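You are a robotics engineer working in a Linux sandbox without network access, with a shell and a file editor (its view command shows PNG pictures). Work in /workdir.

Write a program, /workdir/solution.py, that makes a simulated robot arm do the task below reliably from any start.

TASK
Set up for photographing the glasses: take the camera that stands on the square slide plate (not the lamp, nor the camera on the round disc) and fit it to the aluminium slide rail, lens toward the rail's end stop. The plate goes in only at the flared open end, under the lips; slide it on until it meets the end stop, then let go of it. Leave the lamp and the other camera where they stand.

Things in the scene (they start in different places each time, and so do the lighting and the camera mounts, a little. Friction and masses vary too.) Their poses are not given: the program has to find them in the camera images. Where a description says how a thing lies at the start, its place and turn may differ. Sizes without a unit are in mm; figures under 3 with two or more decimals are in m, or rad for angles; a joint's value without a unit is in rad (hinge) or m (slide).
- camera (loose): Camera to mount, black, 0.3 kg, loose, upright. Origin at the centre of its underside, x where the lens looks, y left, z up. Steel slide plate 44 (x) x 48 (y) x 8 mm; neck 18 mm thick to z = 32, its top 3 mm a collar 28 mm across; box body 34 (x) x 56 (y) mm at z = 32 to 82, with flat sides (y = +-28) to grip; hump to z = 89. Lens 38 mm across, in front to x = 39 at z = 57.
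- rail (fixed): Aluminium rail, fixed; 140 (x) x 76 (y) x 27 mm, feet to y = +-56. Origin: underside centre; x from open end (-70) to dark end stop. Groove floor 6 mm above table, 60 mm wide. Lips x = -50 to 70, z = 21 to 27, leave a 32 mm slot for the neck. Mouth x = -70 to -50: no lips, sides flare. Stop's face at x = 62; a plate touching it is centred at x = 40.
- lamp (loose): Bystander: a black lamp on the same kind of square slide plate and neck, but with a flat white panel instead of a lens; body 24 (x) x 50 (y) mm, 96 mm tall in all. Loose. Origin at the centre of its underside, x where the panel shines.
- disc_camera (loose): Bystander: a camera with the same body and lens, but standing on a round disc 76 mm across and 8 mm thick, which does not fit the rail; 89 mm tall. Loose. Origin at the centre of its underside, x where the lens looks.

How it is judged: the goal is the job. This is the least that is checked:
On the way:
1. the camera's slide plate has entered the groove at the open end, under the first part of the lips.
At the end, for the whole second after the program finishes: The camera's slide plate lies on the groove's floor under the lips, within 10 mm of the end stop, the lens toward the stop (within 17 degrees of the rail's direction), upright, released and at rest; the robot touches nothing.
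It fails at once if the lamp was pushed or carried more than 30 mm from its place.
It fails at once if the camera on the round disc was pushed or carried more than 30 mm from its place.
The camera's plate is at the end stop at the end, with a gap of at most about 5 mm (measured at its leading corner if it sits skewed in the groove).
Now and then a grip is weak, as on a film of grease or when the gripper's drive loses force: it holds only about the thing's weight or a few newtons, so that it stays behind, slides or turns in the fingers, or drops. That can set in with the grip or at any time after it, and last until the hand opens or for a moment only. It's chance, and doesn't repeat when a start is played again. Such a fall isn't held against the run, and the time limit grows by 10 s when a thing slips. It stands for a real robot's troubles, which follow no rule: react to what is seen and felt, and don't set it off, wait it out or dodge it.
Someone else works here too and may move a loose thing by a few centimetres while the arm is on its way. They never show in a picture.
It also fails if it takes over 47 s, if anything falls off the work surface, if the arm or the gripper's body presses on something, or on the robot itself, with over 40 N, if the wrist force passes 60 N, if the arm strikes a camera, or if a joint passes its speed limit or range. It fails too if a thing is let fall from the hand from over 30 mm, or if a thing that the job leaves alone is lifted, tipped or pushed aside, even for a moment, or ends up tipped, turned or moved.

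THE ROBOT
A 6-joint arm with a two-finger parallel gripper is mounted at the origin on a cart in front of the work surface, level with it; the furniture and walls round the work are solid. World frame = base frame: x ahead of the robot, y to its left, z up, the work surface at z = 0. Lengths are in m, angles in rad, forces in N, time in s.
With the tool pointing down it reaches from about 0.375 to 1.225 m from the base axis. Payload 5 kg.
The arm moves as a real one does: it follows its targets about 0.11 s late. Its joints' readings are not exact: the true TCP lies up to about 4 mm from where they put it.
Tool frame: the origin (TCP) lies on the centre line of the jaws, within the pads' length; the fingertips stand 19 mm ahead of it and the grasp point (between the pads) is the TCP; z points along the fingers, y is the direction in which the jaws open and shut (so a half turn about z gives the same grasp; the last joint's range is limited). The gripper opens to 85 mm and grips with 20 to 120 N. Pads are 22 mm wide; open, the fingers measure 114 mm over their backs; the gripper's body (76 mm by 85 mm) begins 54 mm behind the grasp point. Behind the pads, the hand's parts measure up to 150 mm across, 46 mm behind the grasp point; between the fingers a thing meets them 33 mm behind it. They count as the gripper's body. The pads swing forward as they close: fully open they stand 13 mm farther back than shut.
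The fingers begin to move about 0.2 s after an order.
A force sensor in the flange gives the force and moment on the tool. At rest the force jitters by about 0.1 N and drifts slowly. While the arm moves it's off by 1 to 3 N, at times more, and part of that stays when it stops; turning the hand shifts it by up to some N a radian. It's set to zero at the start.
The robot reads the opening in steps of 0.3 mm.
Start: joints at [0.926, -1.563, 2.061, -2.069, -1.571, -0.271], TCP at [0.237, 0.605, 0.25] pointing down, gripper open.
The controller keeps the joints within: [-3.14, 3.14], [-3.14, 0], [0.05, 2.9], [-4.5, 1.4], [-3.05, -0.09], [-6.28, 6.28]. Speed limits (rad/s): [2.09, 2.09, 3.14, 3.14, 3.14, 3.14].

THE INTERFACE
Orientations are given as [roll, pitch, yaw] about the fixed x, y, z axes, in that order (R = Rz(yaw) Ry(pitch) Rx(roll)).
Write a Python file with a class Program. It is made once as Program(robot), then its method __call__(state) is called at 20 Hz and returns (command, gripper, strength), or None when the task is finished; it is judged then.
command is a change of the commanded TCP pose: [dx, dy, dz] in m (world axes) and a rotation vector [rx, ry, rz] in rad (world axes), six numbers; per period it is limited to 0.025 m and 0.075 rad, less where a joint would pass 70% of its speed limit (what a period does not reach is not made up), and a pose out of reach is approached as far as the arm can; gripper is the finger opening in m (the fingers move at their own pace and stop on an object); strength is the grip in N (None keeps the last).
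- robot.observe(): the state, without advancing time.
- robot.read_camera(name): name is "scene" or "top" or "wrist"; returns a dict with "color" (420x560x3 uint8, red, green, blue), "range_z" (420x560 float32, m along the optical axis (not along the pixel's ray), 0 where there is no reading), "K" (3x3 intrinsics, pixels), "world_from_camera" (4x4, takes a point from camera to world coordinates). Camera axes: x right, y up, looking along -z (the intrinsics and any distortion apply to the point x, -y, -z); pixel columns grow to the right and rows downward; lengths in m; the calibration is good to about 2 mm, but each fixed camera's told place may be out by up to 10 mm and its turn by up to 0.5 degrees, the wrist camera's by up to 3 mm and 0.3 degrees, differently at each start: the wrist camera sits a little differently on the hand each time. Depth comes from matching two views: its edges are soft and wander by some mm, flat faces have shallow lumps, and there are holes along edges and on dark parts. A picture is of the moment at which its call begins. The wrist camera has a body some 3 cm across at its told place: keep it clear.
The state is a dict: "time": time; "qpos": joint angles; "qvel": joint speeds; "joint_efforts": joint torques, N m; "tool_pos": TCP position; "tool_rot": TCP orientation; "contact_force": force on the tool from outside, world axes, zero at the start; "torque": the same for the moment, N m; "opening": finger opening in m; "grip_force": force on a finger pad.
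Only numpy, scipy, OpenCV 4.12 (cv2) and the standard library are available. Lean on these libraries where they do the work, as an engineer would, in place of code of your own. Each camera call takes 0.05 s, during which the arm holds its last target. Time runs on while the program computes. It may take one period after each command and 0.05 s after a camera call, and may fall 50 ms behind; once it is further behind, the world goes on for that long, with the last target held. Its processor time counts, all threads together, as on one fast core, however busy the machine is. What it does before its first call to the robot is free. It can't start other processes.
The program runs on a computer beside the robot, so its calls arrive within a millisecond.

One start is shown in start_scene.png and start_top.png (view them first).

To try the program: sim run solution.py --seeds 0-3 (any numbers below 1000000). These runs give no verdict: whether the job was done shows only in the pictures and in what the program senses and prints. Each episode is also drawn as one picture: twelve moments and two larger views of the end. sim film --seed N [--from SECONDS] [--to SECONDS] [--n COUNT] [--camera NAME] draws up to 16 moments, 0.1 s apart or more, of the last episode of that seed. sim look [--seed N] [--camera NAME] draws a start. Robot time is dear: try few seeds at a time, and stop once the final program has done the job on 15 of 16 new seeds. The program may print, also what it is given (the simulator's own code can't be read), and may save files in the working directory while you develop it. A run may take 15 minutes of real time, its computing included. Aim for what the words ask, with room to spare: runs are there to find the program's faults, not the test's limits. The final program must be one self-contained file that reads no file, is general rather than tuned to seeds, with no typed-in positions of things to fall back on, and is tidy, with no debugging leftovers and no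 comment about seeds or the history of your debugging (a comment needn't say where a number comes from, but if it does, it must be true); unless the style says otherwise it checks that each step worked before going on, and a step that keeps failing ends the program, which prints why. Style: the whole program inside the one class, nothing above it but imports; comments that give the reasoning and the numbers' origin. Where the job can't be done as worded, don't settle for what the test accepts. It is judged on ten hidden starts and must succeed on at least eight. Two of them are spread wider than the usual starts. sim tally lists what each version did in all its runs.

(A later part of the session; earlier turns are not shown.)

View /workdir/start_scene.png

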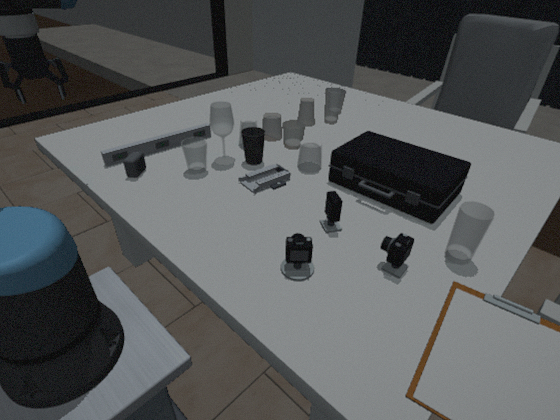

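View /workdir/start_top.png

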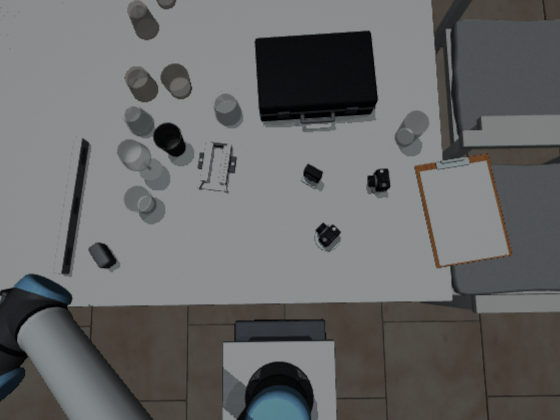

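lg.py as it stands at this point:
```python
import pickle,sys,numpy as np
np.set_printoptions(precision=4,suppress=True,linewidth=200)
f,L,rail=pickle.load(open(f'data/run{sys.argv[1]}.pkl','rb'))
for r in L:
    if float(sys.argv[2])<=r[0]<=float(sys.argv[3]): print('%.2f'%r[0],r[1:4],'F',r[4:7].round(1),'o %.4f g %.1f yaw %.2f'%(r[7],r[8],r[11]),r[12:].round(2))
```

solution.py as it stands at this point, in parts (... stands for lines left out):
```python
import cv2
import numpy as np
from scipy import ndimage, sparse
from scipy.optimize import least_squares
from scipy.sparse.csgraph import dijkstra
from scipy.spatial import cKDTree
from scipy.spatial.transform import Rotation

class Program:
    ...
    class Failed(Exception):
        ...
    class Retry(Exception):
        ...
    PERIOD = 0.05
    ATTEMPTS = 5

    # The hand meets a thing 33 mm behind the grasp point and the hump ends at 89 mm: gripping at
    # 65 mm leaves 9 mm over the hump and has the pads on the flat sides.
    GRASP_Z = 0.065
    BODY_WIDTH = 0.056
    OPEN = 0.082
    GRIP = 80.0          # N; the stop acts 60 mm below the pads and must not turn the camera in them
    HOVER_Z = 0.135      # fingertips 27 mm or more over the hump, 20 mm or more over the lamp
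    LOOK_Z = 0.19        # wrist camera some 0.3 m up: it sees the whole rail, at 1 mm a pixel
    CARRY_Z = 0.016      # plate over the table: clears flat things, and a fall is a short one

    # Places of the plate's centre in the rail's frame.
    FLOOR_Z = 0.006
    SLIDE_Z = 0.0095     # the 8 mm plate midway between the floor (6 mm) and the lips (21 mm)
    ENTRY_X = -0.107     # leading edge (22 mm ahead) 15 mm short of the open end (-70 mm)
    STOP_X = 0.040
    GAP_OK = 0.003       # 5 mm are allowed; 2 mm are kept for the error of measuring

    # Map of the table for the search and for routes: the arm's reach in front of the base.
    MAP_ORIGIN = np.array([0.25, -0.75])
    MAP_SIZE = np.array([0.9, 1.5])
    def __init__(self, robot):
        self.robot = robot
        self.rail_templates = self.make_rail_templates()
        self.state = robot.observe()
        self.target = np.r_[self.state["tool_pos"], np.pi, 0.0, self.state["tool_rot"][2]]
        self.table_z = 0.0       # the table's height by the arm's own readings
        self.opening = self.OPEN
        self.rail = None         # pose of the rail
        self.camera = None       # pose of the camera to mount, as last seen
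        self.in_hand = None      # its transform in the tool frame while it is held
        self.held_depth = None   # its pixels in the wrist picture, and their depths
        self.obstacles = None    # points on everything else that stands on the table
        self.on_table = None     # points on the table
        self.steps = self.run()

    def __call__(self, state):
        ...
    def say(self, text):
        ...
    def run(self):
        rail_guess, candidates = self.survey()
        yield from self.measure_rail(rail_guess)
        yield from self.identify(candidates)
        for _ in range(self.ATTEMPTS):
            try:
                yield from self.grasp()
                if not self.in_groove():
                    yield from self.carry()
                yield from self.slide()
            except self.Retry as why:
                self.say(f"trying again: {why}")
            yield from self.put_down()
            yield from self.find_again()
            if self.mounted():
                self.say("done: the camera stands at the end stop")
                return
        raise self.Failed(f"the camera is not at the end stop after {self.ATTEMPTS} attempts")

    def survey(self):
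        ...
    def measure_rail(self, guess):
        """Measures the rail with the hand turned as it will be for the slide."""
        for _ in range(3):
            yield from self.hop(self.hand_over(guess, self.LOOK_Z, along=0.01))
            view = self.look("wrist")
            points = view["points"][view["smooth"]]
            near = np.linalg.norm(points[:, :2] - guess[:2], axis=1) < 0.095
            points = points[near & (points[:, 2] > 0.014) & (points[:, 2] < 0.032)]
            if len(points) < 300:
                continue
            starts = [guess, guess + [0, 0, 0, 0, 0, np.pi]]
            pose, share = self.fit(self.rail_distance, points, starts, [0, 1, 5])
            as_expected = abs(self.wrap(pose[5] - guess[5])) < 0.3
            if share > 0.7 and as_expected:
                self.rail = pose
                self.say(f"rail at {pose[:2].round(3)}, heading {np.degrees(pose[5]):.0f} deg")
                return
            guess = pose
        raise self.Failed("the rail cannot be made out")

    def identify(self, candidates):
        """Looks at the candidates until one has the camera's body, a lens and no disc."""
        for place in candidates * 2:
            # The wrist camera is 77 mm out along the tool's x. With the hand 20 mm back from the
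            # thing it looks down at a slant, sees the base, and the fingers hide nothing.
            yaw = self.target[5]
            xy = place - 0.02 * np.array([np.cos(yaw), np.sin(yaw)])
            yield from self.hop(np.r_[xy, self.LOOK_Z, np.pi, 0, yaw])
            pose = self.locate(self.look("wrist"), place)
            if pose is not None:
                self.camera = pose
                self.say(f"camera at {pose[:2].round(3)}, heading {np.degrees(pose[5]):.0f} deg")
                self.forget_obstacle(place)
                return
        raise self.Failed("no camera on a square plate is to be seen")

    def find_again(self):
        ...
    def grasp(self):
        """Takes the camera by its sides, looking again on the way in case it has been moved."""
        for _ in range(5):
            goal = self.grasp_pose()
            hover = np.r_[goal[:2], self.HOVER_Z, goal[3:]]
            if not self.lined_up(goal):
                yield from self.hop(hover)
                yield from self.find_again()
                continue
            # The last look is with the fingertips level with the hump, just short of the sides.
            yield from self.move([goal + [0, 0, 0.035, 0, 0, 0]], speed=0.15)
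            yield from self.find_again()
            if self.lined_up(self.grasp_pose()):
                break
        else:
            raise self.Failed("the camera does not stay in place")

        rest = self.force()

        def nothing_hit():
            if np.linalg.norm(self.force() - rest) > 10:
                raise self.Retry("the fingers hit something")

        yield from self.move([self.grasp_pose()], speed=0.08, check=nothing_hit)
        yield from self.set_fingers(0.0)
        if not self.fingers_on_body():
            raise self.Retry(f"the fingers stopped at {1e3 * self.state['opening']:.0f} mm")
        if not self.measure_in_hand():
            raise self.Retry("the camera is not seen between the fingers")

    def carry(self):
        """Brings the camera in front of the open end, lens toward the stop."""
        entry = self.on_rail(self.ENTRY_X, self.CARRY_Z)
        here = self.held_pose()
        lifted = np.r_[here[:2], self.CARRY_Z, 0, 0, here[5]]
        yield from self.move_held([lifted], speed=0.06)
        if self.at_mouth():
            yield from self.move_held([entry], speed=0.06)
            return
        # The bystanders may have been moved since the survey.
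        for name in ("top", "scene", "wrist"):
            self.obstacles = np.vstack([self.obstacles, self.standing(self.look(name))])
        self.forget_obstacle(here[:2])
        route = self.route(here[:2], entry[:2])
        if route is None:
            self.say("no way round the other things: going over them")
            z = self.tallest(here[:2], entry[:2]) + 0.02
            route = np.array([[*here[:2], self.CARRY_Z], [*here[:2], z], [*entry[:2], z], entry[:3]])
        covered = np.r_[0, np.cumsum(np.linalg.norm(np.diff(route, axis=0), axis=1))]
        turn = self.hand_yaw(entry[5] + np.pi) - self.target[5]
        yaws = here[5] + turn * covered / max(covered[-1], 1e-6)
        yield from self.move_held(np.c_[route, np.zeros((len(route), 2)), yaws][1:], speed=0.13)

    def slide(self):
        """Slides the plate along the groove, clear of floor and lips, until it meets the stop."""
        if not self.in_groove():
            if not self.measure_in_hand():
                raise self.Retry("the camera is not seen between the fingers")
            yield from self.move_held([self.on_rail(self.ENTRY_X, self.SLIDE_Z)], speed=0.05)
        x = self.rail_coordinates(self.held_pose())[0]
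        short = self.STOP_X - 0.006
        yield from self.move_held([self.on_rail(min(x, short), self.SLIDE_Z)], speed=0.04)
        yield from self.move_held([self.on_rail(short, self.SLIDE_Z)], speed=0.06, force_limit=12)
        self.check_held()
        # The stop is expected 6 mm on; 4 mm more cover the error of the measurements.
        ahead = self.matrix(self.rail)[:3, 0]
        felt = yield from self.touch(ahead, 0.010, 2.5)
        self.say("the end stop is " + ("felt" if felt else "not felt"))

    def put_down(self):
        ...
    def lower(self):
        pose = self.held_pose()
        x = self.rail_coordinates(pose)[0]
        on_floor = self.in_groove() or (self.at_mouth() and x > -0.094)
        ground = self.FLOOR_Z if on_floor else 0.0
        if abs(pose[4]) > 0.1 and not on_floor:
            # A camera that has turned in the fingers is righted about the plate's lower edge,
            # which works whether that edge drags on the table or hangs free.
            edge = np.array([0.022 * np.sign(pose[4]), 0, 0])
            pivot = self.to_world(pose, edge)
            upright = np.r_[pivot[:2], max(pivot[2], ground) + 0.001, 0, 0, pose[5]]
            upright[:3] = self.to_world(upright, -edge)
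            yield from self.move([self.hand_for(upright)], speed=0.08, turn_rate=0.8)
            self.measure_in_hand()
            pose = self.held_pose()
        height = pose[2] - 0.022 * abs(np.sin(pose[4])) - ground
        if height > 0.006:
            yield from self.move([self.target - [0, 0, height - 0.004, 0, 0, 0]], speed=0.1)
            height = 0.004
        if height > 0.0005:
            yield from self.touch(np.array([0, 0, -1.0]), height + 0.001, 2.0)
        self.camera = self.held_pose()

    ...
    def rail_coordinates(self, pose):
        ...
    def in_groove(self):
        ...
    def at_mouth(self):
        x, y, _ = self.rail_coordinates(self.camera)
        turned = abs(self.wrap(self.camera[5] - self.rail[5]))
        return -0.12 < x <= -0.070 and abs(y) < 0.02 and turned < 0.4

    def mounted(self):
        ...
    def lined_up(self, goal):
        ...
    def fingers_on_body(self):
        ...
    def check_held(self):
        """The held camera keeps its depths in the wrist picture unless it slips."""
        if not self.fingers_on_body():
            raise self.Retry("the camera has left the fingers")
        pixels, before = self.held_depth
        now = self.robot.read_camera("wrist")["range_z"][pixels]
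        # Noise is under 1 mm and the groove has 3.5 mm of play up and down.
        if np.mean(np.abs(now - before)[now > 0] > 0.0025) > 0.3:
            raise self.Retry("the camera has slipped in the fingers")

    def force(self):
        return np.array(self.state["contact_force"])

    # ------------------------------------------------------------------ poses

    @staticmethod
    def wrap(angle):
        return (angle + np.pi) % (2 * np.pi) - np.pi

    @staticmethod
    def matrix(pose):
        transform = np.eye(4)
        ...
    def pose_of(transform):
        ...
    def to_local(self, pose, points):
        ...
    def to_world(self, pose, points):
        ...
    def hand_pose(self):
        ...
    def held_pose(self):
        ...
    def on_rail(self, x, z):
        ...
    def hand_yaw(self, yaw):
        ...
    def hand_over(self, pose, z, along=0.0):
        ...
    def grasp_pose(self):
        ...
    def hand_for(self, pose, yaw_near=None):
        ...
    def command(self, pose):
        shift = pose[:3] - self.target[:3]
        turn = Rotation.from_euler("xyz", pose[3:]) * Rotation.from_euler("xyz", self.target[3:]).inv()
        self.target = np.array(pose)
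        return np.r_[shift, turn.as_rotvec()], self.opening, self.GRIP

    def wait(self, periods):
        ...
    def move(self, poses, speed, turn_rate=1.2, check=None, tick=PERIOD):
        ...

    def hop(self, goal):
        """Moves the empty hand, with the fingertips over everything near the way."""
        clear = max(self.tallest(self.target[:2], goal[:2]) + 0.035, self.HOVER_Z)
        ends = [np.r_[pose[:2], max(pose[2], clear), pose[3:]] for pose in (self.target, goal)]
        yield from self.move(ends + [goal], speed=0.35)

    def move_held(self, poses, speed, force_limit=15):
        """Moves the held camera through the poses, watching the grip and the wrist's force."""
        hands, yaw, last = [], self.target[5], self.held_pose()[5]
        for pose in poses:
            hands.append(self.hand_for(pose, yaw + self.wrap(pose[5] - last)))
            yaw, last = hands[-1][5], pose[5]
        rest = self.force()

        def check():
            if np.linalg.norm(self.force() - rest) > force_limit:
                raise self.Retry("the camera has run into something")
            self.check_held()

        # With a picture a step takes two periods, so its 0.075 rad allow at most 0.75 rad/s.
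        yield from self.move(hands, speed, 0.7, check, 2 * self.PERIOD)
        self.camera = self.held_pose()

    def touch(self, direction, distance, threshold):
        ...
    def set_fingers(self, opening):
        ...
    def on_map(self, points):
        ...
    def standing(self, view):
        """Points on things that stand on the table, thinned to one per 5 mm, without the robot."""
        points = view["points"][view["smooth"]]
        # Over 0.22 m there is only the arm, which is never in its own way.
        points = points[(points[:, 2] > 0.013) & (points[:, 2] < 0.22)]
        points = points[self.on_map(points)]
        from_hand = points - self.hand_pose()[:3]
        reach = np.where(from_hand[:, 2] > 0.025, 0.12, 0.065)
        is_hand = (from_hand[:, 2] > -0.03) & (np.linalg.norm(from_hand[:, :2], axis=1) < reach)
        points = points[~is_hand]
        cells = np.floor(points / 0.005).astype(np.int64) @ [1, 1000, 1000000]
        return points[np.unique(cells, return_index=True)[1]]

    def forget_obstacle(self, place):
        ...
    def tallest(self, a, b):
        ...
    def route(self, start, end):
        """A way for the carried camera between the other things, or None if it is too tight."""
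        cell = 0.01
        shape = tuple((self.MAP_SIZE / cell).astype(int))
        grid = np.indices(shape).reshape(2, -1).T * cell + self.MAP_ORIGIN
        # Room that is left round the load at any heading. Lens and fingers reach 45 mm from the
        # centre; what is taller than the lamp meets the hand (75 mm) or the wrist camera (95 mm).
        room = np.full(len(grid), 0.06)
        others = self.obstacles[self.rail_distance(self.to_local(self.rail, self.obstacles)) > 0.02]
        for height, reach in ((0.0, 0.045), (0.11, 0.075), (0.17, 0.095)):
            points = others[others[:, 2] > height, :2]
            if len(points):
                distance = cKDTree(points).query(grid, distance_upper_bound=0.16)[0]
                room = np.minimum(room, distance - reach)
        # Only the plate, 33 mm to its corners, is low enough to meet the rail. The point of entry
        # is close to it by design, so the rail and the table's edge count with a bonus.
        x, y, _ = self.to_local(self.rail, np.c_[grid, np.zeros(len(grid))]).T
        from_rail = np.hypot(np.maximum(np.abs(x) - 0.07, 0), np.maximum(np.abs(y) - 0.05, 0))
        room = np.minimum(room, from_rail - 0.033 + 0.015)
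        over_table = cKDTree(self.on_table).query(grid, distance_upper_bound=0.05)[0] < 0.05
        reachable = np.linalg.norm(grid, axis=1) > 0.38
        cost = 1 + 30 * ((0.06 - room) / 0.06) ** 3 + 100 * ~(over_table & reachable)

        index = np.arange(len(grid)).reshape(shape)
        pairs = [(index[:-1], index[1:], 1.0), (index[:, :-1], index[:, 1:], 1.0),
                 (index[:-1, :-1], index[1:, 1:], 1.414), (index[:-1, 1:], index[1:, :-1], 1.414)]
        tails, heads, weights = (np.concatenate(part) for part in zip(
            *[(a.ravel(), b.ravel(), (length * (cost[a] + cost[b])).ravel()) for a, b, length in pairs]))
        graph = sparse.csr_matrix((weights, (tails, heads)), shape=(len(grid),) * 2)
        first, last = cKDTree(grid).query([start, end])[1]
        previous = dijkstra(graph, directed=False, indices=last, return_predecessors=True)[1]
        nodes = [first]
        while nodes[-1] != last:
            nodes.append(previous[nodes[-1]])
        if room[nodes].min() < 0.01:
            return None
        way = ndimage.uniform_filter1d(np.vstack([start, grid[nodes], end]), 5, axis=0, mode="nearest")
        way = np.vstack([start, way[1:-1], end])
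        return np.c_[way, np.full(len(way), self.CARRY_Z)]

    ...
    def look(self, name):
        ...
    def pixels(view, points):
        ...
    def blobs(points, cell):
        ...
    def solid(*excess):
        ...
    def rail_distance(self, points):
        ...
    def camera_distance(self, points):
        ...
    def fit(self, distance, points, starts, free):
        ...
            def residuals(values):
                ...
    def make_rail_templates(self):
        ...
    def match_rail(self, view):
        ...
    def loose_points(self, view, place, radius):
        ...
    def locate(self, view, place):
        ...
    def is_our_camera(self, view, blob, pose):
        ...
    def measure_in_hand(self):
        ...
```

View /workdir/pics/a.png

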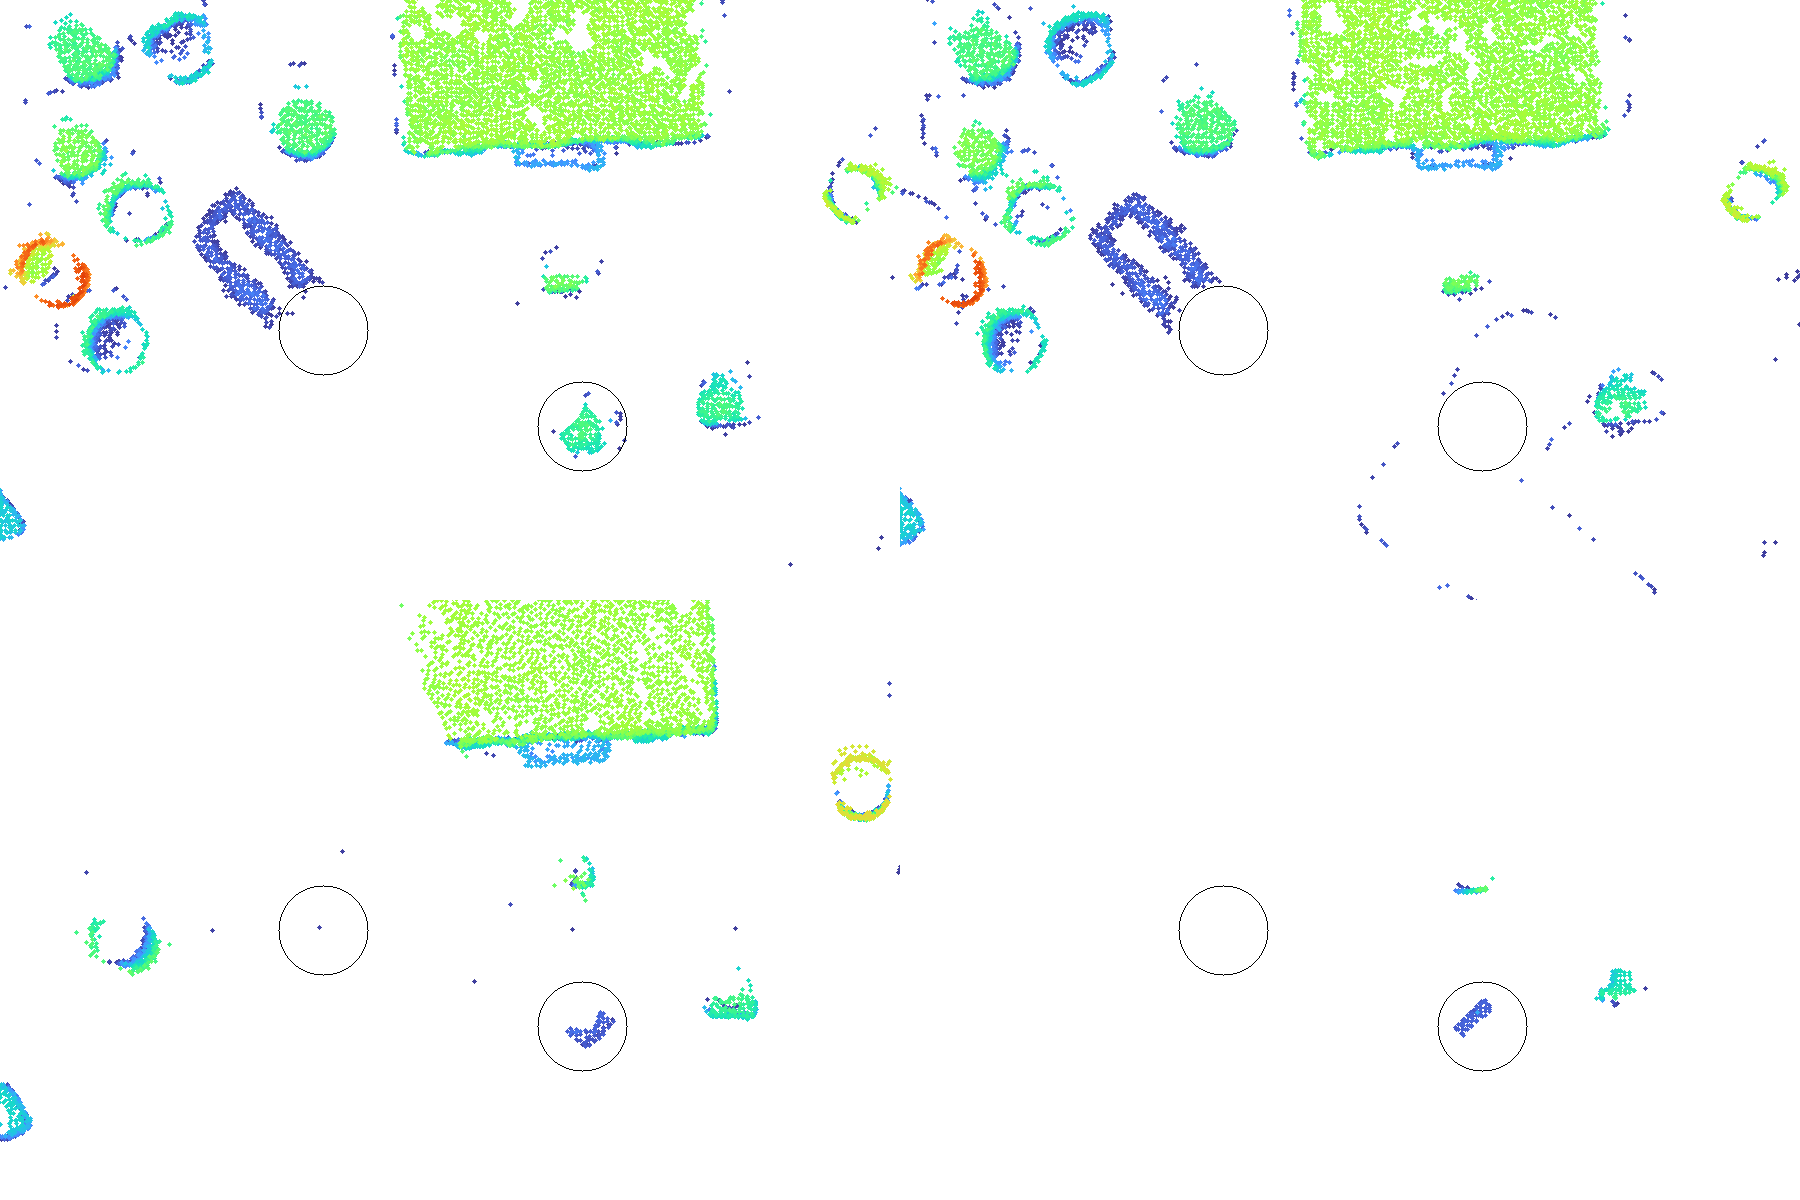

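```bash
cd /workdir; python3 - <<'E'
s=open('solution.py').read()
def rep(a,b):
    global s
    assert s.count(a)==1,(s.count(a),a)
    s=s.replace(a,b)
def between(a,b,new):
    global s
    i=s.index(a); j=s.index(b,i); s=s[:i]+new+s[j:]
rep("    OPEN = 0.082\n","    OPEN = 0.080\n    SOFT_GRIP = 20.0     # N; the pads swing forward as they close and press the camera on the table\n")
rep("ENTRY_X = -0.107     # leading edge (22 mm ahead) 15 mm short of the open end (-70 mm)","ENTRY_X = -0.115     # 45 mm short of the open end: room for the plate's corners (33 mm) to turn")
rep("        self.opening = self.OPEN\n","        self.opening, self.strength = self.OPEN, self.SOFT_GRIP\n")
rep("self.opening, self.GRIP\n","self.opening, self.strength\n")
rep("                self.forget_obstacle(place)\n","                self.forget_obstacle(min(candidates, key=lambda c: np.linalg.norm(c - pose[:2])))\n")
between("        rest = self.force()\n\n        def nothing_hit","        if not self.measure_in_hand():",'''        yield from self.move([self.grasp_pose()], speed=0.08, check=self.collision_guard())
        self.strength = self.SOFT_GRIP
        yield from self.set_fingers(0.0)
        if not self.fingers_on_body():
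            raise self.Retry(f"the fingers stopped at {1e3 * self.state['opening']:.0f} mm")
        for self.strength in np.linspace(self.SOFT_GRIP, self.GRIP, 4):
            yield from self.wait(1)
        yield from self.wait(4)
''')
between("        entry = self.on_rail(self.ENTRY_X, self.CARRY_Z)","    def slide(",'''        entry = self.on_rail(self.ENTRY_X, self.CARRY_Z)
        here = self.held_pose()
        if self.at_mouth():
            # The plate may be close to the lips, so it is only raised to the height of the slide.
            yield from self.move_held([np.r_[here[:2], self.SLIDE_Z, 0, 0, here[5]]], speed=0.05)
            return
        yield from self.move_held([np.r_[here[:2], self.CARRY_Z, 0, 0, here[5]]], speed=0.06)
        # The bystanders may have been moved since the survey.
        for name in ("top", "scene", "wrist"):
            self.obstacles = np.vstack([self.obstacles, self.standing(self.look(name))])
        self.forget_obstacle(here[:2])
        route = self.route(here[:2], entry[:2])
        if route is None:
            self.say("no way round the other things: going over them")
            z = self.tallest(here[:2], entry[:2]) + 0.02
            route = np.array([[*here[:2], z], [*entry[:2], z], entry[:3]])
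        covered = np.r_[0, np.cumsum(np.linalg.norm(np.diff(route[:, :2], axis=0), axis=1))]
        turn = self.hand_yaw(entry[5] + np.pi) - self.target[5]
        yaws = here[5] + turn * (covered + 1e-9) / (covered[-1] + 1e-9)
        yield from self.move_held(np.c_[route, np.zeros((len(route), 2)), yaws], speed=0.13)

''')
between("        if not self.in_groove():\n            if not self.measure_in_hand","        # The stop is expected",'''        if not self.in_groove():
            yield from self.move_held([self.on_rail(self.ENTRY_X, self.CARRY_Z if self.camera[2] > 0.013
                                                    else self.SLIDE_Z)], speed=0.05, skip=0.001)
        if not self.measure_in_hand():
            raise self.Retry("the camera is not seen between the fingers")
        short = self.STOP_X - 0.007
        x = min(self.rail_coordinates(self.camera)[0], short)
        yield from self.move_held([self.on_rail(x, self.SLIDE_Z), self.on_rail(short, self.SLIDE_Z)], speed=0.06)
        self.check_held()
''')
between("        if not self.in_groove():\n            yield from self.move_held([self.on_rail(self.ENTRY_X, self.CARRY_Z if","        if not self.measure_in_hand():","")
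rep('''            yield from self.move_held([np.r_[here[:2], self.SLIDE_Z, 0, 0, here[5]]], speed=0.05)
''','''            raised = np.r_[here[:2], self.SLIDE_Z, 0, 0, here[5]]
            yield from self.move_held([raised, self.on_rail(self.ENTRY_X, self.SLIDE_Z)], speed=0.05)
''')
rep('''        yield from self.move_held([self.on_rail(x, self.SLIDE_Z), self.on_rail(short, self.SLIDE_Z)], speed=0.06)
''','''        yield from self.move_held([self.on_rail(x, self.SLIDE_Z)], speed=0.04)
        yield from self.move_held([self.on_rail(short, self.SLIDE_Z)], speed=0.06)
''')
rep("The stop is expected 6 mm on;","The stop is expected 7 mm on;")
rep("self.touch(ahead, 0.010, 2.5)","self.touch(ahead, 0.011, 3.0)")
rep('''        pose = self.held_pose()
        x = self.rail_coordinates(pose)[0]
''','''        pose = self.held_pose()
        if pose[2] > self.CARRY_Z + 0.012:
            # On the way over the other things: the place in front of the rail is known to be free.
            above = np.r_[self.on_rail(self.ENTRY_X, 0)[:2], pose[2:]]
            yield from self.move([self.hand_for(above)], speed=0.15)
            if not self.measure_in_hand():
                return
            pose = self.held_pose()
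        x = self.rail_coordinates(pose)[0]
''')
rep("-0.12 < x <= -0.070","-0.13 < x <= -0.070")
rep('''        pixels, before = self.held_depth
''','''        pixels, before = self.held_depth
''')
rep('''            raise self.Retry("the camera has slipped in the fingers")
''','''            raise self.Retry("the camera has slipped in the fingers")
        self.camera = self.held_pose()

    def collision_guard(self):
        """A check for a sudden force. Slow changes are the sensor's, which shifts as the hand turns."""
        recent = deque([self.force()], maxlen=4)

        def check():
            if np.linalg.norm(self.force() - recent[0]) > 12:
                raise self.Retry("the hand has run into something")
            recent.append(self.force())

        return check
''')
rep("import cv2\n","from collections import deque\n\nimport cv2\n")
rep("def move_held(self, poses, speed, force_limit=15):","def move_held(self, poses, speed):")
between("        rest = self.force()\n\n        def check():","            self.check_held()","        guard = self.collision_guard()\n\n        def check():\n            guard()\n")
between('''        points = view["points"][view["smooth"]]
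        # Over 0.22''',"        points = points[self.on_map",'''        height = view["points"][..., 2]
        # Over 0.22 m there is only the arm, which is never in its own way.
        raised = view["smooth"] & (height > 0.013) & (height < 0.22)
        # Single pixels and thin lines are the smear round the outline of something nearer.
        points = view["points"][raised & (cv2.blur(raised.astype(np.float32), (5, 5)) > 0.33)]
''')
between("        # Only the plate, 33 mm","        over_table",'''        # Only the plate, 33 mm to its corners, is low enough to meet the rail and its flare.
        x, y, _ = self.to_local(self.rail, np.c_[grid, np.zeros(len(grid))]).T
        from_rail = np.hypot(np.maximum(np.abs(x) - 0.07, 0), np.maximum(np.abs(y) - 0.05, 0)) - 0.033
''')
rep("cost = 1 + 30 * ((0.06 - room) / 0.06) ** 3 + 100 * ~(over_table & reachable)","tightness = 1 - np.minimum(room, from_rail) / 0.06\n        cost = 1 + 30 * tightness ** 3 + 100 * ~(over_table & reachable)")
rep("if room[nodes].min() < 0.01:","if room[nodes].min() < 0.012 or from_rail[nodes].min() < 0.003:")
open('solution.py','w').write(s)
E
cat solution.py devtail.py > dev.py; sim run dev.py --seeds 2-5
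```

```text
seed 2: ran (25.08 s, 0.23 s of it while the program computed)
  peaks (forces smoothed over 0.04 s; joint_speed as a share of its limit): {'wrist_N': 33.81, 'joint_speed': 0.54}; upsets: ['camera was moved 19 mm at 4.5 s']
  printed:
    [  2.4 s] rail at [0.46  0.077], heading -17 deg
    [  3.9 s]    locate None rail None tz -0.0004
    [  5.1 s]    locate [ 0.657  -0.0847  0.      0.0015  0.002  -3.109 ] rail [ 0.2349 -0.0992  0.    ] tz -0.0003
    [  5.1 s] camera at [ 0.657 -0.085], heading -178 deg
    [  7.9 s]    locate [ 0.6524 -0.0843 -0.      0.0004  0.0023 -3.1104] rail [ 0.2304 -0.1001 -0.    ] tz -0.0012
    [  8.7 s]    locate [ 0.6525 -0.0841 -0.     -0.0008  0.005  -3.1129] rail [ 0.2304 -0.0999 -0.    ] tz -0.0011
    [ 10.6 s]    inhand True [ 0.0005  0.0004  0.0653  3.1404 -0.0068  3.1345] rail [ 0.2312 -0.1003 -0.    ] [-0.0008  0.0077 -3.1058] tz -0.0011
    [ 17.0 s]    inhand True [-0.0016 -0.0006  0.0643  3.1404  0.0054  3.1391] rail [-0.1132 -0.001   0.016 ] [-0.     -0.0116 -0.2874] tz -0.0001
    [ 21.4 s] the end stop is felt
    [ 21.6 s]    inhand True [-0.0012 -0.0005  0.0642  3.1404 -0.0006  3.1364] rail [0.0387 0.0001 0.0093] [-0.      0.0068 -0.287 ] tz -0.0001
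    [ 23.7 s]    locate [ 0.4976  0.0662  0.006  -0.0009  0.0063 -0.2893] rail [ 0.0391 -0.0001  0.006 ] tz -0.0003
    [ 23.8 s] gap to the stop 0.9 mm, skew 0.0 deg
    [ 23.8 s] done: the camera stands at the end stop
    id 21445667
seed 3: stopped at 30.54 s: the program stopped with an error, or used up its computing time (30.54 s, 0.34 s of it while the program computed)
  peaks (forces smoothed over 0.04 s; joint_speed as a share of its limit): {'wrist_N': 11.2, 'joint_speed': 0.56}; upsets: ['camera was moved 25 mm at 3.4 s']
  printed:
    Traceback (most recent call last):
      File "/workdir/dev.py", line 781, in __call__
        print('id',s.id); pickle.dump((s.frames,np.array(s.log),s.rail),open(f'data/run{s.id}.pkl','wb'))
                          ~~~~~~~~~~~^^^^^^^^^^^^^^^^^^^^^^^^^^^^^^^^^^^^^^^^^^^^^^^^^^^^^^^^^^^^^^^^^^^^
    OSError: [Errno 27] File too large
    [  2.7 s] rail at [0.593 0.113], heading 16 deg
    [  4.0 s]    locate None rail None tz 0.0025
    [  5.1 s]    locate [ 0.4879 -0.2016 -0.0004  0.0008  0.0015  2.9007] rail [-0.1884 -0.2727 -0.0004] tz 0.0022
    [  5.1 s] camera at [ 0.488 -0.202], heading 166 deg
    [  8.8 s]    locate [ 0.4887 -0.2025 -0.0003 -0.0037  0.0031  2.8908] rail [-0.1879 -0.2738 -0.0003] tz 0.0014
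    [  9.6 s]    locate [ 0.4893 -0.2031 -0.0003  0.0017  0.0095  2.888 ] rail [-0.1875 -0.2745 -0.0003] tz 0.0013
    [ 11.5 s]    inhand True [ 0.0008  0.0012  0.0656 -3.1403 -0.0109  3.1385] rail [-0.1876 -0.2759 -0.0004] [0.0017 0.0119 2.8911] tz 0.0012
    [ 11.7 s] trying again: the hand has run into something
    [ 11.9 s]    inhand True [ 0.0006  0.0012  0.0661 -3.1403 -0.0092  3.1366] rail [-0.188  -0.2755  0.0066] [0.0006 0.004  2.8929] tz 0.0013
    [ 14.5 s]    locate [ 0.4886 -0.2044 -0.0003  0.0004  0.0047  2.8855] rail [-0.1886 -0.2755 -0.0003] tz 0.0014
    [ 15.2 s]    locate [ 0.4891 -0.2039 -0.0003 -0.0016  0.0086  2.8909] rail [-0.1879 -0.2753 -0.0003] tz 0.0013
    [ 17.2 s]    inhand True [ 0.0004  0.0005  0.0656  3.1395 -0.0064  3.1349] rail [-0.1881 -0.2761 -0.0004] [-0.0016  0.0074  2.8976] tz 0.0012
    [ 18.0 s] no way round the other things: going over them
    [ 23.9 s]    inhand True [-0.0009 -0.0007  0.0647  3.1395 -0.0022  3.1351] rail [-0.114  -0.0011  0.0158] [ 0.0004 -0.0034  0.2887] tz 0.0022
    [ 28.2 s] the end stop is felt
    [ 28.4 s]    inhand True [-0.0007 -0.0006  0.0648  3.1395 -0.0058  3.1374] rail [0.0383 0.0003 0.0089] [0.0003 0.0045 0.2799] tz 0.0024
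    [ 30.5 s]    locate [0.6299 0.1239 0.0056 0.001  0.0053 0.2785] rail [0.0386 0.0004 0.0056] tz 0.0025
    [ 30.5 s] gap to the stop 1.4 mm, skew 0.2 deg
    [ 30.5 s] done: the camera stands at the end stop
    id 21445668
seed 4: ran (21.03 s, 0.33 s of it while the program computed)
  peaks (forces smoothed over 0.04 s; joint_speed as a share of its limit): {'wrist_N': 9.67, 'joint_speed': 0.44}
  printed:
    [  2.6 s] rail at [0.695 0.132], heading -17 deg
    [  4.6 s]    locate None rail None tz -0.0010
    [  5.7 s]    locate [ 0.4849 -0.1046 -0.0004  0.0052 -0.0006 -0.5266] rail [-0.1303 -0.2886 -0.0004] tz -0.0010
    [  5.7 s] camera at [ 0.485 -0.105], heading -30 deg
    [  6.5 s]    locate [ 0.4839 -0.1047 -0.0005  0.0024  0.0071 -0.5163] rail [-0.1313 -0.2889 -0.0005] tz -0.0011
    [  7.3 s]    locate [ 0.4839 -0.1043 -0.0004  0.0055  0.0087 -0.5147] rail [-0.1314 -0.2886 -0.0004] tz -0.0012
    [  9.2 s]    inhand True [ 0.0009  0.0001  0.0655 -3.1361 -0.0126  3.1411] rail [-0.1314 -0.2888 -0.0004] [ 0.0055  0.0119 -0.5143] tz -0.0013
    [ 13.0 s]    inhand True [ 0.0011  0.0006  0.0655 -3.1361 -0.0158  3.1401] rail [-0.1156  0.0004  0.0156] [-0.0002  0.0039 -0.3006] tz -0.0011
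    [ 17.3 s] the end stop is felt
    [ 17.5 s]    inhand True [ 0.0009  0.0003  0.0657 -3.1361 -0.0132  3.1378] rail [ 0.039  -0.0004  0.0088] [-0.0002 -0.0015 -0.2995] tz -0.0010
    [ 19.7 s]    locate [ 0.7322  0.1199  0.0054 -0.0007  0.0059 -0.3012] rail [ 0.0391 -0.0007  0.0054] tz -0.0009
    [ 19.7 s] gap to the stop 0.9 mm, skew 0.0 deg
    [ 19.7 s] done: the camera stands at the end stop
    id 21445667
seed 5: ran (21.25 s, 0.25 s of it while the program computed)
  peaks (forces smoothed over 0.04 s; joint_speed as a share of its limit): {'wrist_N': 10.52, 'joint_speed': 0.56}
  printed:
    [  2.5 s] rail at [0.562 0.124], heading -4 deg
    [  3.5 s]    locate [ 0.6742 -0.0117 -0.0006 -0.0003  0.0004 -2.3106] rail [ 0.1206 -0.128  -0.0006] tz 0.0005
    [  3.6 s] camera at [ 0.674 -0.012], heading -132 deg
    [  6.1 s]    locate [ 0.6788 -0.0111 -0.0005  0.0018  0.0069 -2.2972] rail [ 0.1251 -0.1272 -0.0005] tz -0.0003
    [  6.8 s]    locate [ 0.6789 -0.0109 -0.0005  0.0027  0.0063 -2.2996] rail [ 0.1252 -0.127  -0.0005] tz -0.0004
    [  8.7 s]    inhand True [ 0.0013  0.0015  0.0656 -3.1396 -0.019  -3.1386] rail [ 0.1272 -0.1271 -0.0005] [ 0.0027  0.0195 -2.3027] tz -0.0006
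    [ 13.3 s]    inhand True [ 0.0004  0.0002  0.0649 -3.1396 -0.0169 -3.138 ] rail [-0.1144 -0.0012  0.0161] [ 0.0001 -0.0015 -0.0663] tz -0.0000
    [ 17.5 s] the end stop is felt
    [ 17.7 s]    inhand True [ 0.0001 -0.0001  0.065  -3.1397 -0.0101 -3.135 ] rail [ 0.0386 -0.0003  0.0091] [ 0.0001 -0.006  -0.0656] tz 0.0001
    [ 19.9 s]    locate [ 0.6005  0.1215  0.0054  0.0054  0.0075 -0.0459] rail [0.0387 0.0003 0.0054] tz 0.0002
    [ 19.9 s] gap to the stop 1.3 mm, skew 1.0 deg
    [ 19.9 s] done: the camera stands at the end stop
    id 21445667
seed 2 drawn, picture: /workdir/pics/film_6_2.png
seed 3 drawn, picture: /workdir/pics/film_6_3.png
seed 4 drawn, picture: /workdir/pics/film_6_4.png
seed 5 drawn, picture: /workdir/pics/film_6_5.png
4 run
```

View /workdir/pics/film_6_2.png

View /workdir/pics/film_6_3.png

```bash
cd /workdir; ls -la data; python3 - <<'E'
import pickle
f,L,r=pickle.load(open('data/run21445667.pkl','rb'));print(r,L[-1,0])
E
python3 lg.py 21445667 7.2 11.5
```

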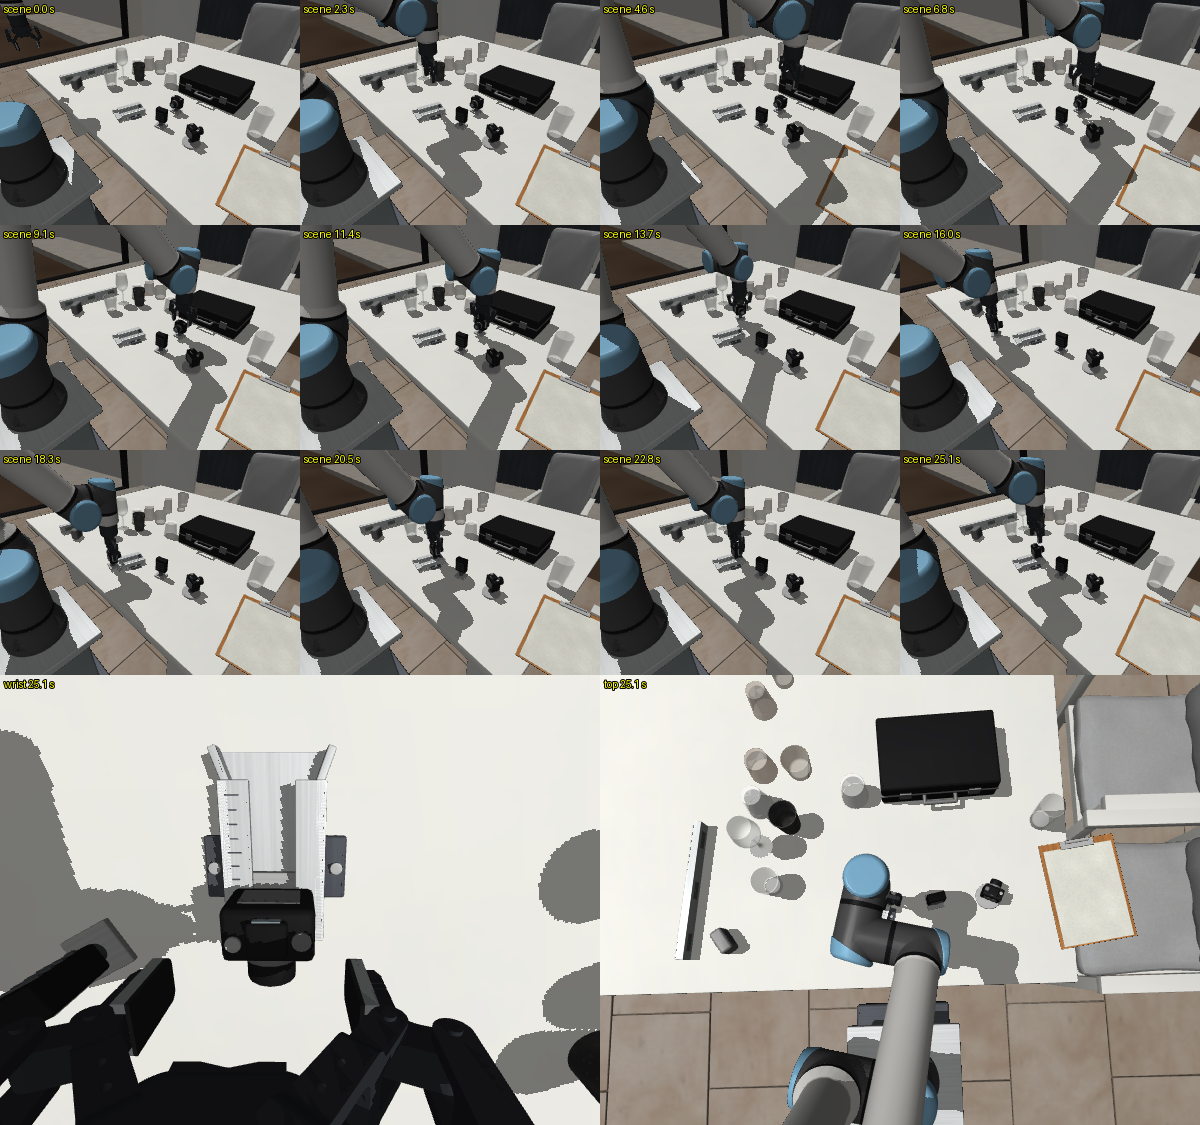

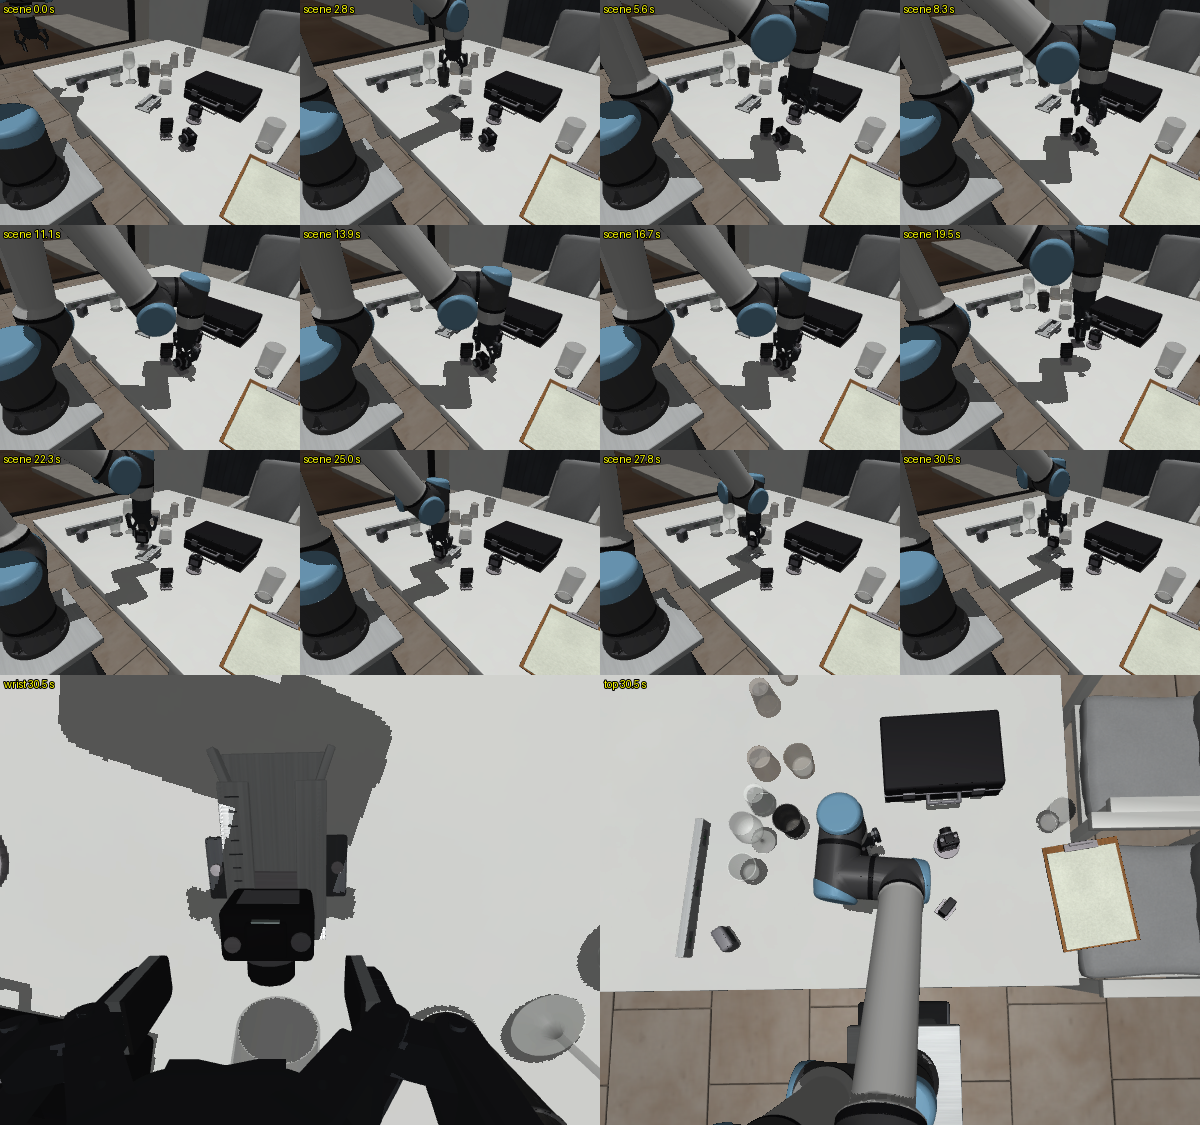

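```text
total 202388
drwxr-xr-x 2 agent agent     4096 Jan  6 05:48 .
drwxr-xr-x 4 agent agent     4096 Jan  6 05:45 ..
-rw-r--r-- 1 agent agent 18120384 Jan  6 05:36 cap17992137875.pkl
-rw-r--r-- 1 agent agent 65951289 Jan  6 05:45 run21424579.pkl
-rw-r--r-- 1 agent agent 56052957 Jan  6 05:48 run21445667.pkl
-rw-r--r-- 1 agent agent 67108864 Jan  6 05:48 run21445668.pkl
[ 0.46019131  0.07747565  0.          0.          0.         -0.28967814] 23.6833
7.22 [ 0.6567 -0.0845  0.1431] F [-1.3 -1.3  0.4] o 0.0800 g 0.0 yaw 0.46 [ 0.02 -0.01 -0.03]
7.28 [ 0.6568 -0.0845  0.1419] F [-1.3 -2.9  2.3] o 0.0800 g 0.0 yaw 0.40 [ 0.03 -0.02 -0.03]
7.33 [ 0.6568 -0.0845  0.1408] F [-2.7 -1.4  0.3] o 0.0800 g 0.0 yaw 0.34 [ 0.02 -0.02 -0.03]
7.38 [ 0.6568 -0.0845  0.1396] F [-2.3 -1.1  1.1] o 0.0800 g 0.0 yaw 0.28 [ 0.02 -0.01 -0.03]
7.42 [ 0.6568 -0.0845  0.1384] F [-2.5 -3.  -0. ] o 0.0800 g 0.0 yaw 0.22 [ 0.03 -0.02 -0.04]
7.47 [ 0.6568 -0.0845  0.1373] F [-2.1 -2.4  0.7] o 0.0800 g 0.0 yaw 0.16 [ 0.03 -0.02 -0.04]
7.53 [ 0.6568 -0.0846  0.1363] F [-1.2 -1.3  1.2] o 0.0800 g 0.0 yaw 0.12 [ 0.03 -0.02 -0.04]
7.58 [ 0.6568 -0.0846  0.1356] F [-1.6 -1.8  0.8] o 0.0800 g 0.0 yaw 0.08 [ 0.03 -0.02 -0.04]
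7.62 [ 0.6568 -0.0846  0.1351] F [-2.4 -1.7  0.3] o 0.0800 g 0.0 yaw 0.06 [ 0.03 -0.02 -0.04]
7.67 [ 0.6568 -0.0846  0.1348] F [-2.1 -2.1  0.3] o 0.0800 g 0.0 yaw 0.04 [ 0.03 -0.02 -0.04]
7.72 [ 0.6568 -0.0846  0.1347] F [-2.3 -1.9 -0.1] o 0.0800 g 0.0 yaw 0.04 [ 0.03 -0.01 -0.04]
7.78 [ 0.6568 -0.0846  0.1347] F [-2.2 -1.3  0.1] o 0.0800 g 0.0 yaw 0.03 [ 0.03 -0.03 -0.04]
7.83 [ 0.6569 -0.0846  0.1347] F [-2.6 -1.4  0.1] o 0.0800 g 0.0 yaw 0.03 [ 0.03 -0.03 -0.04]
7.88 [ 0.6569 -0.0846  0.1347] F [-2.6 -1.8  0.1] o 0.0800 g 0.0 yaw 0.03 [ 0.02 -0.03 -0.03]
7.97 [ 0.6569 -0.0846  0.1346] F [-2.5 -1.7  0.8] o 0.0800 g 0.0 yaw 0.03 [ 0.03 -0.03 -0.04]
8.03 [ 0.6569 -0.0846  0.1341] F [-2.3 -1.7  1.2] o 0.0800 g 0.0 yaw 0.03 [ 0.03 -0.03 -0.03]
8.07 [ 0.6567 -0.0846  0.1326] F [-2.8 -1.2  2.2] o 0.0800 g 0.0 yaw 0.03 [ 0.01 -0.04 -0.04]
8.12 [ 0.6564 -0.0846  0.1298] F [-1.8 -1.2  2.5] o 0.0800 g 0.0 yaw 0.03 [ 0.02 -0.04 -0.04]
8.18 [ 0.6559 -0.0846  0.1256] F [-2.4 -2.1  1.5] o 0.0800 g 0.0 yaw 0.03 [ 0.03 -0.04 -0.04]
8.22 [ 0.6552 -0.0845  0.12  ] F [-2.9 -2.2  0.9] o 0.0800 g 0.0 yaw 0.03 [ 0.03 -0.03 -0.03]
8.28 [ 0.6543 -0.0844  0.114 ] F [-3. -2.  0.] o 0.0800 g 0.0 yaw 0.03 [ 0.02 -0.02 -0.04]
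8.32 [ 0.6535 -0.0844  0.1087] F [-2.5 -1.4 -0.3] o 0.0800 g 0.0 yaw 0.03 [ 0.02 -0.01 -0.03]
8.38 [ 0.6528 -0.0843  0.1043] F [-3.  -1.4 -0.7] o 0.0800 g 0.0 yaw 0.03 [ 0.02  0.   -0.04]
8.43 [ 0.6524 -0.0842  0.1014] F [-1.7 -2.2 -0.3] o 0.0800 g 0.0 yaw 0.03 [ 0.02  0.   -0.03]
8.47 [ 0.6521 -0.0842  0.0997] F [-1.6 -2.1  0. ] o 0.0800 g 0.0 yaw 0.03 [ 0.03 -0.   -0.03]
8.53 [ 0.6521 -0.0842  0.0991] F [-1.8 -1.7 -0.1] o 0.0800 g 0.0 yaw 0.03 [ 0.03 -0.02 -0.03]
8.57 [ 0.6521 -0.0842  0.0989] F [-2.1 -1.7 -0.3] o 0.0800 g 0.0 yaw 0.03 [ 0.03 -0.02 -0.04]
8.62 [ 0.6522 -0.0843  0.0988] F [-2.2 -2.   0.5] o 0.0800 g 0.0 yaw 0.03 [ 0.03 -0.02 -0.04]
8.78 [ 0.6522 -0.0843  0.0988] F [-2.4 -1.7  0.3] o 0.0800 g 0.0 yaw 0.03 [ 0.03 -0.02 -0.04]
8.83 [ 0.6523 -0.0843  0.0985] F [-2.4 -2.2  1.1] o 0.0800 g 0.0 yaw 0.03 [ 0.03 -0.02 -0.04]
8.88 [ 0.6523 -0.0843  0.0976] F [-2.4 -1.8  0.8] o 0.0800 g 0.0 yaw 0.03 [ 0.02 -0.03 -0.04]
8.93 [ 0.6523 -0.0843  0.0961] F [-2.2 -1.3  0.6] o 0.0800 g 0.0 yaw 0.03 [ 0.03 -0.02 -0.03]
8.98 [ 0.6523 -0.0843  0.0939] F [-2.6 -1.8  1.1] o 0.0800 g 0.0 yaw 0.03 [ 0.02 -0.02 -0.03]
9.03 [ 0.6524 -0.0843  0.0909] F [-3.1 -1.5  0.2] o 0.0800 g 0.0 yaw 0.03 [ 0.02 -0.03 -0.03]
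9.08 [ 0.6523 -0.0843  0.0873] F [-2.2 -1.7  0.2] o 0.0800 g 0.0 yaw 0.03 [ 0.03 -0.01 -0.04]
9.13 [ 0.6523 -0.0842  0.0836] F [-2.4 -2.5 -0.5] o 0.0800 g 0.0 yaw 0.03 [ 0.03 -0.03 -0.04]
9.18 [ 0.6523 -0.0842  0.0797] F [-1.7 -1.5 -0.5] o 0.0800 g 0.0 yaw 0.03 [ 0.02 -0.02 -0.04]
9.23 [ 0.6522 -0.0842  0.0759] F [-1.9 -1.1 -0.3] o 0.0800 g 0.0 yaw 0.03 [ 0.02 -0.03 -0.03]
9.28 [ 0.6522 -0.0842  0.0723] F [-2.1 -2.2 -0.1] o 0.0800 g 0.0 yaw 0.03 [ 0.03 -0.02 -0.03]
9.33 [ 0.6521 -0.0842  0.0692] F [-2.1 -1.7 -0.1] o 0.0800 g 0.0 yaw 0.03 [ 0.01 -0.02 -0.03]
9.38 [ 0.6521 -0.0841  0.0669] F [-3.  -1.7  0.4] o 0.0800 g 0.0 yaw 0.03 [ 0.02 -0.03 -0.04]
9.43 [ 0.6521 -0.0841  0.0652] F [-1.8 -0.7  0.5] o 0.0800 g 0.0 yaw 0.03 [ 0.03 -0.02 -0.04]
9.48 [ 0.652  -0.0841  0.0644] F [-2.8 -1.4  0.1] o 0.0800 g 0.0 yaw 0.03 [ 0.03 -0.02 -0.03]
9.53 [ 0.6521 -0.0841  0.064 ] F [-2.4 -2.   0.7] o 0.0800 g 0.0 yaw 0.03 [ 0.03 -0.02 -0.04]
9.58 [ 0.6521 -0.0841  0.0639] F [-2.3 -1.8  0.4] o 0.0800 g 0.0 yaw 0.03 [ 0.02 -0.03 -0.04]
9.63 [ 0.6522 -0.0842  0.0639] F [-2.7 -1.8  0.6] o 0.0800 g 0.0 yaw 0.03 [ 0.02 -0.02 -0.04]
9.68 [ 0.6522 -0.0842  0.0638] F [-2.4 -1.6  0.8] o 0.0800 g 0.0 yaw 0.03 [ 0.02 -0.03 -0.04]
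9.73 [ 0.6522 -0.0842  0.0639] F [-3.  -2.   0.4] o 0.0800 g 0.0 yaw 0.03 [ 0.02 -0.02 -0.03]
9.78 [ 0.6522 -0.0842  0.0639] F [-2.6 -1.7  0.6] o 0.0800 g 0.0 yaw 0.03 [ 0.02 -0.03 -0.04]
9.83 [ 0.6522 -0.0842  0.0639] F [-2.6 -1.9  0.7] o 0.0743 g 0.0 yaw 0.03 [ 0.02 -0.03 -0.04]
9.88 [ 0.6522 -0.0842  0.0639] F [-2.5 -1.5  0.6] o 0.0675 g 0.0 yaw 0.03 [ 0.02 -0.03 -0.04]
9.93 [ 0.6522 -0.0842  0.0639] F [-2.6 -1.9  0.5] o 0.0604 g 0.0 yaw 0.03 [ 0.02 -0.02 -0.03]
9.98 [ 0.6524 -0.0842  0.0641] F [-0.7 -2.3 -0.8] o 0.0558 g 23.2 yaw 0.03 [-0.05 -0.44 -0.03]
10.03 [ 0.6523 -0.0842  0.064 ] F [-1.9 -2.1  1.4] o 0.0558 g 23.6 yaw 0.03 [ 0.01 -0.19 -0.04]
10.08 [ 0.6523 -0.0842  0.064 ] F [-1.7 -2.2  2.1] o 0.0558 g 23.7 yaw 0.03 [-0.02 -0.19 -0.04]
10.13 [ 0.6524 -0.0842  0.064 ] F [-1.9 -2.3  2. ] o 0.0558 g 23.7 yaw 0.03 [-0.01 -0.18 -0.04]
10.18 [ 0.6524 -0.0842  0.064 ] F [-2.1 -2.6  2.2] o 0.0558 g 23.7 yaw 0.03 [-0.02 -0.19 -0.04]
10.23 [ 0.6523 -0.0842  0.064 ] F [-2.1 -2.3  1.9] o 0.0558 g 23.7 yaw 0.03 [-0.01 -0.19 -0.04]
10.28 [ 0.6524 -0.0843  0.0641] F [-1.9 -2.   3.6] o 0.0555 g 42.9 yaw 0.03 [-0.03 -0.19 -0.04]
10.33 [ 0.6525 -0.0843  0.0642] F [-2.1 -2.2  4.6] o 0.0552 g 63.6 yaw 0.03 [-0.04 -0.17 -0.04]
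10.38 [ 0.6525 -0.0843  0.0642] F [-2.4 -1.6  6.1] o 0.0549 g 84.2 yaw 0.03 [-0.01 -0.07 -0.04]
10.43 [ 0.6525 -0.0843  0.0642] F [-2.1 -2.1  5.3] o 0.0549 g 84.2 yaw 0.03 [ 0.05 -0.07 -0.04]
10.48 [ 0.6525 -0.0843  0.0642] F [-2.2 -2.3  4.9] o 0.0549 g 84.2 yaw 0.03 [ 0.04 -0.07 -0.04]
10.53 [ 0.6525 -0.0843  0.0642] F [-2.4 -2.3  5. ] o 0.0549 g 84.2 yaw 0.03 [ 0.05 -0.07 -0.04]
10.58 [ 0.6525 -0.0843  0.0642] F [-1.9 -2.7  4.9] o 0.0549 g 84.2 yaw 0.03 [ 0.04 -0.06 -0.03]
10.73 [ 0.6525 -0.0843  0.0643] F [-1.6 -1.9 -1. ] o 0.0549 g 84.3 yaw 0.03 [-0.01 -0.27 -0.04]
10.83 [ 0.652  -0.0841  0.0658] F [-2.8 -2.4 -4.5] o 0.0549 g 84.8 yaw 0.03 [ 0.03 -0.04 -0.03]
10.93 [ 0.6523 -0.0841  0.0702] F [-2.4 -2.  -4.3] o 0.0549 g 84.8 yaw 0.03 [ 0.02 -0.08 -0.04]
11.03 [ 0.6526 -0.0842  0.0755] F [-2.2 -1.9 -3.6] o 0.0549 g 84.8 yaw 0.03 [ 0.04 -0.08 -0.04]
11.08 [ 0.6527 -0.0842  0.0775] F [-2.6 -1.7 -2.9] o 0.0549 g 84.8 yaw 0.03 [ 0.05 -0.04 -0.03]
11.13 [ 0.6529 -0.0842  0.079 ] F [-2.4 -1.4 -3.3] o 0.0549 g 84.8 yaw 0.03 [ 0.04 -0.07 -0.03]
11.18 [ 0.6529 -0.0842  0.0797] F [-2.2 -1.6 -3.5] o 0.0549 g 84.8 yaw 0.03 [ 0.04 -0.06 -0.04]
11.23 [ 0.6529 -0.0842  0.0799] F [-2.8 -1.3 -3.8] o 0.0549 g 84.8 yaw 0.03 [ 0.05 -0.06 -0.04]
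11.28 [ 0.6529 -0.0842  0.08  ] F [-2.6 -1.1 -3.4] o 0.0549 g 84.8 yaw 0.03 [ 0.03 -0.05 -0.03]
11.33 [ 0.6528 -0.0842  0.08  ] F [-2.6 -1.1 -4. ] o 0.0549 g 84.8 yaw 0.03 [ 0.04 -0.04 -0.04]
```

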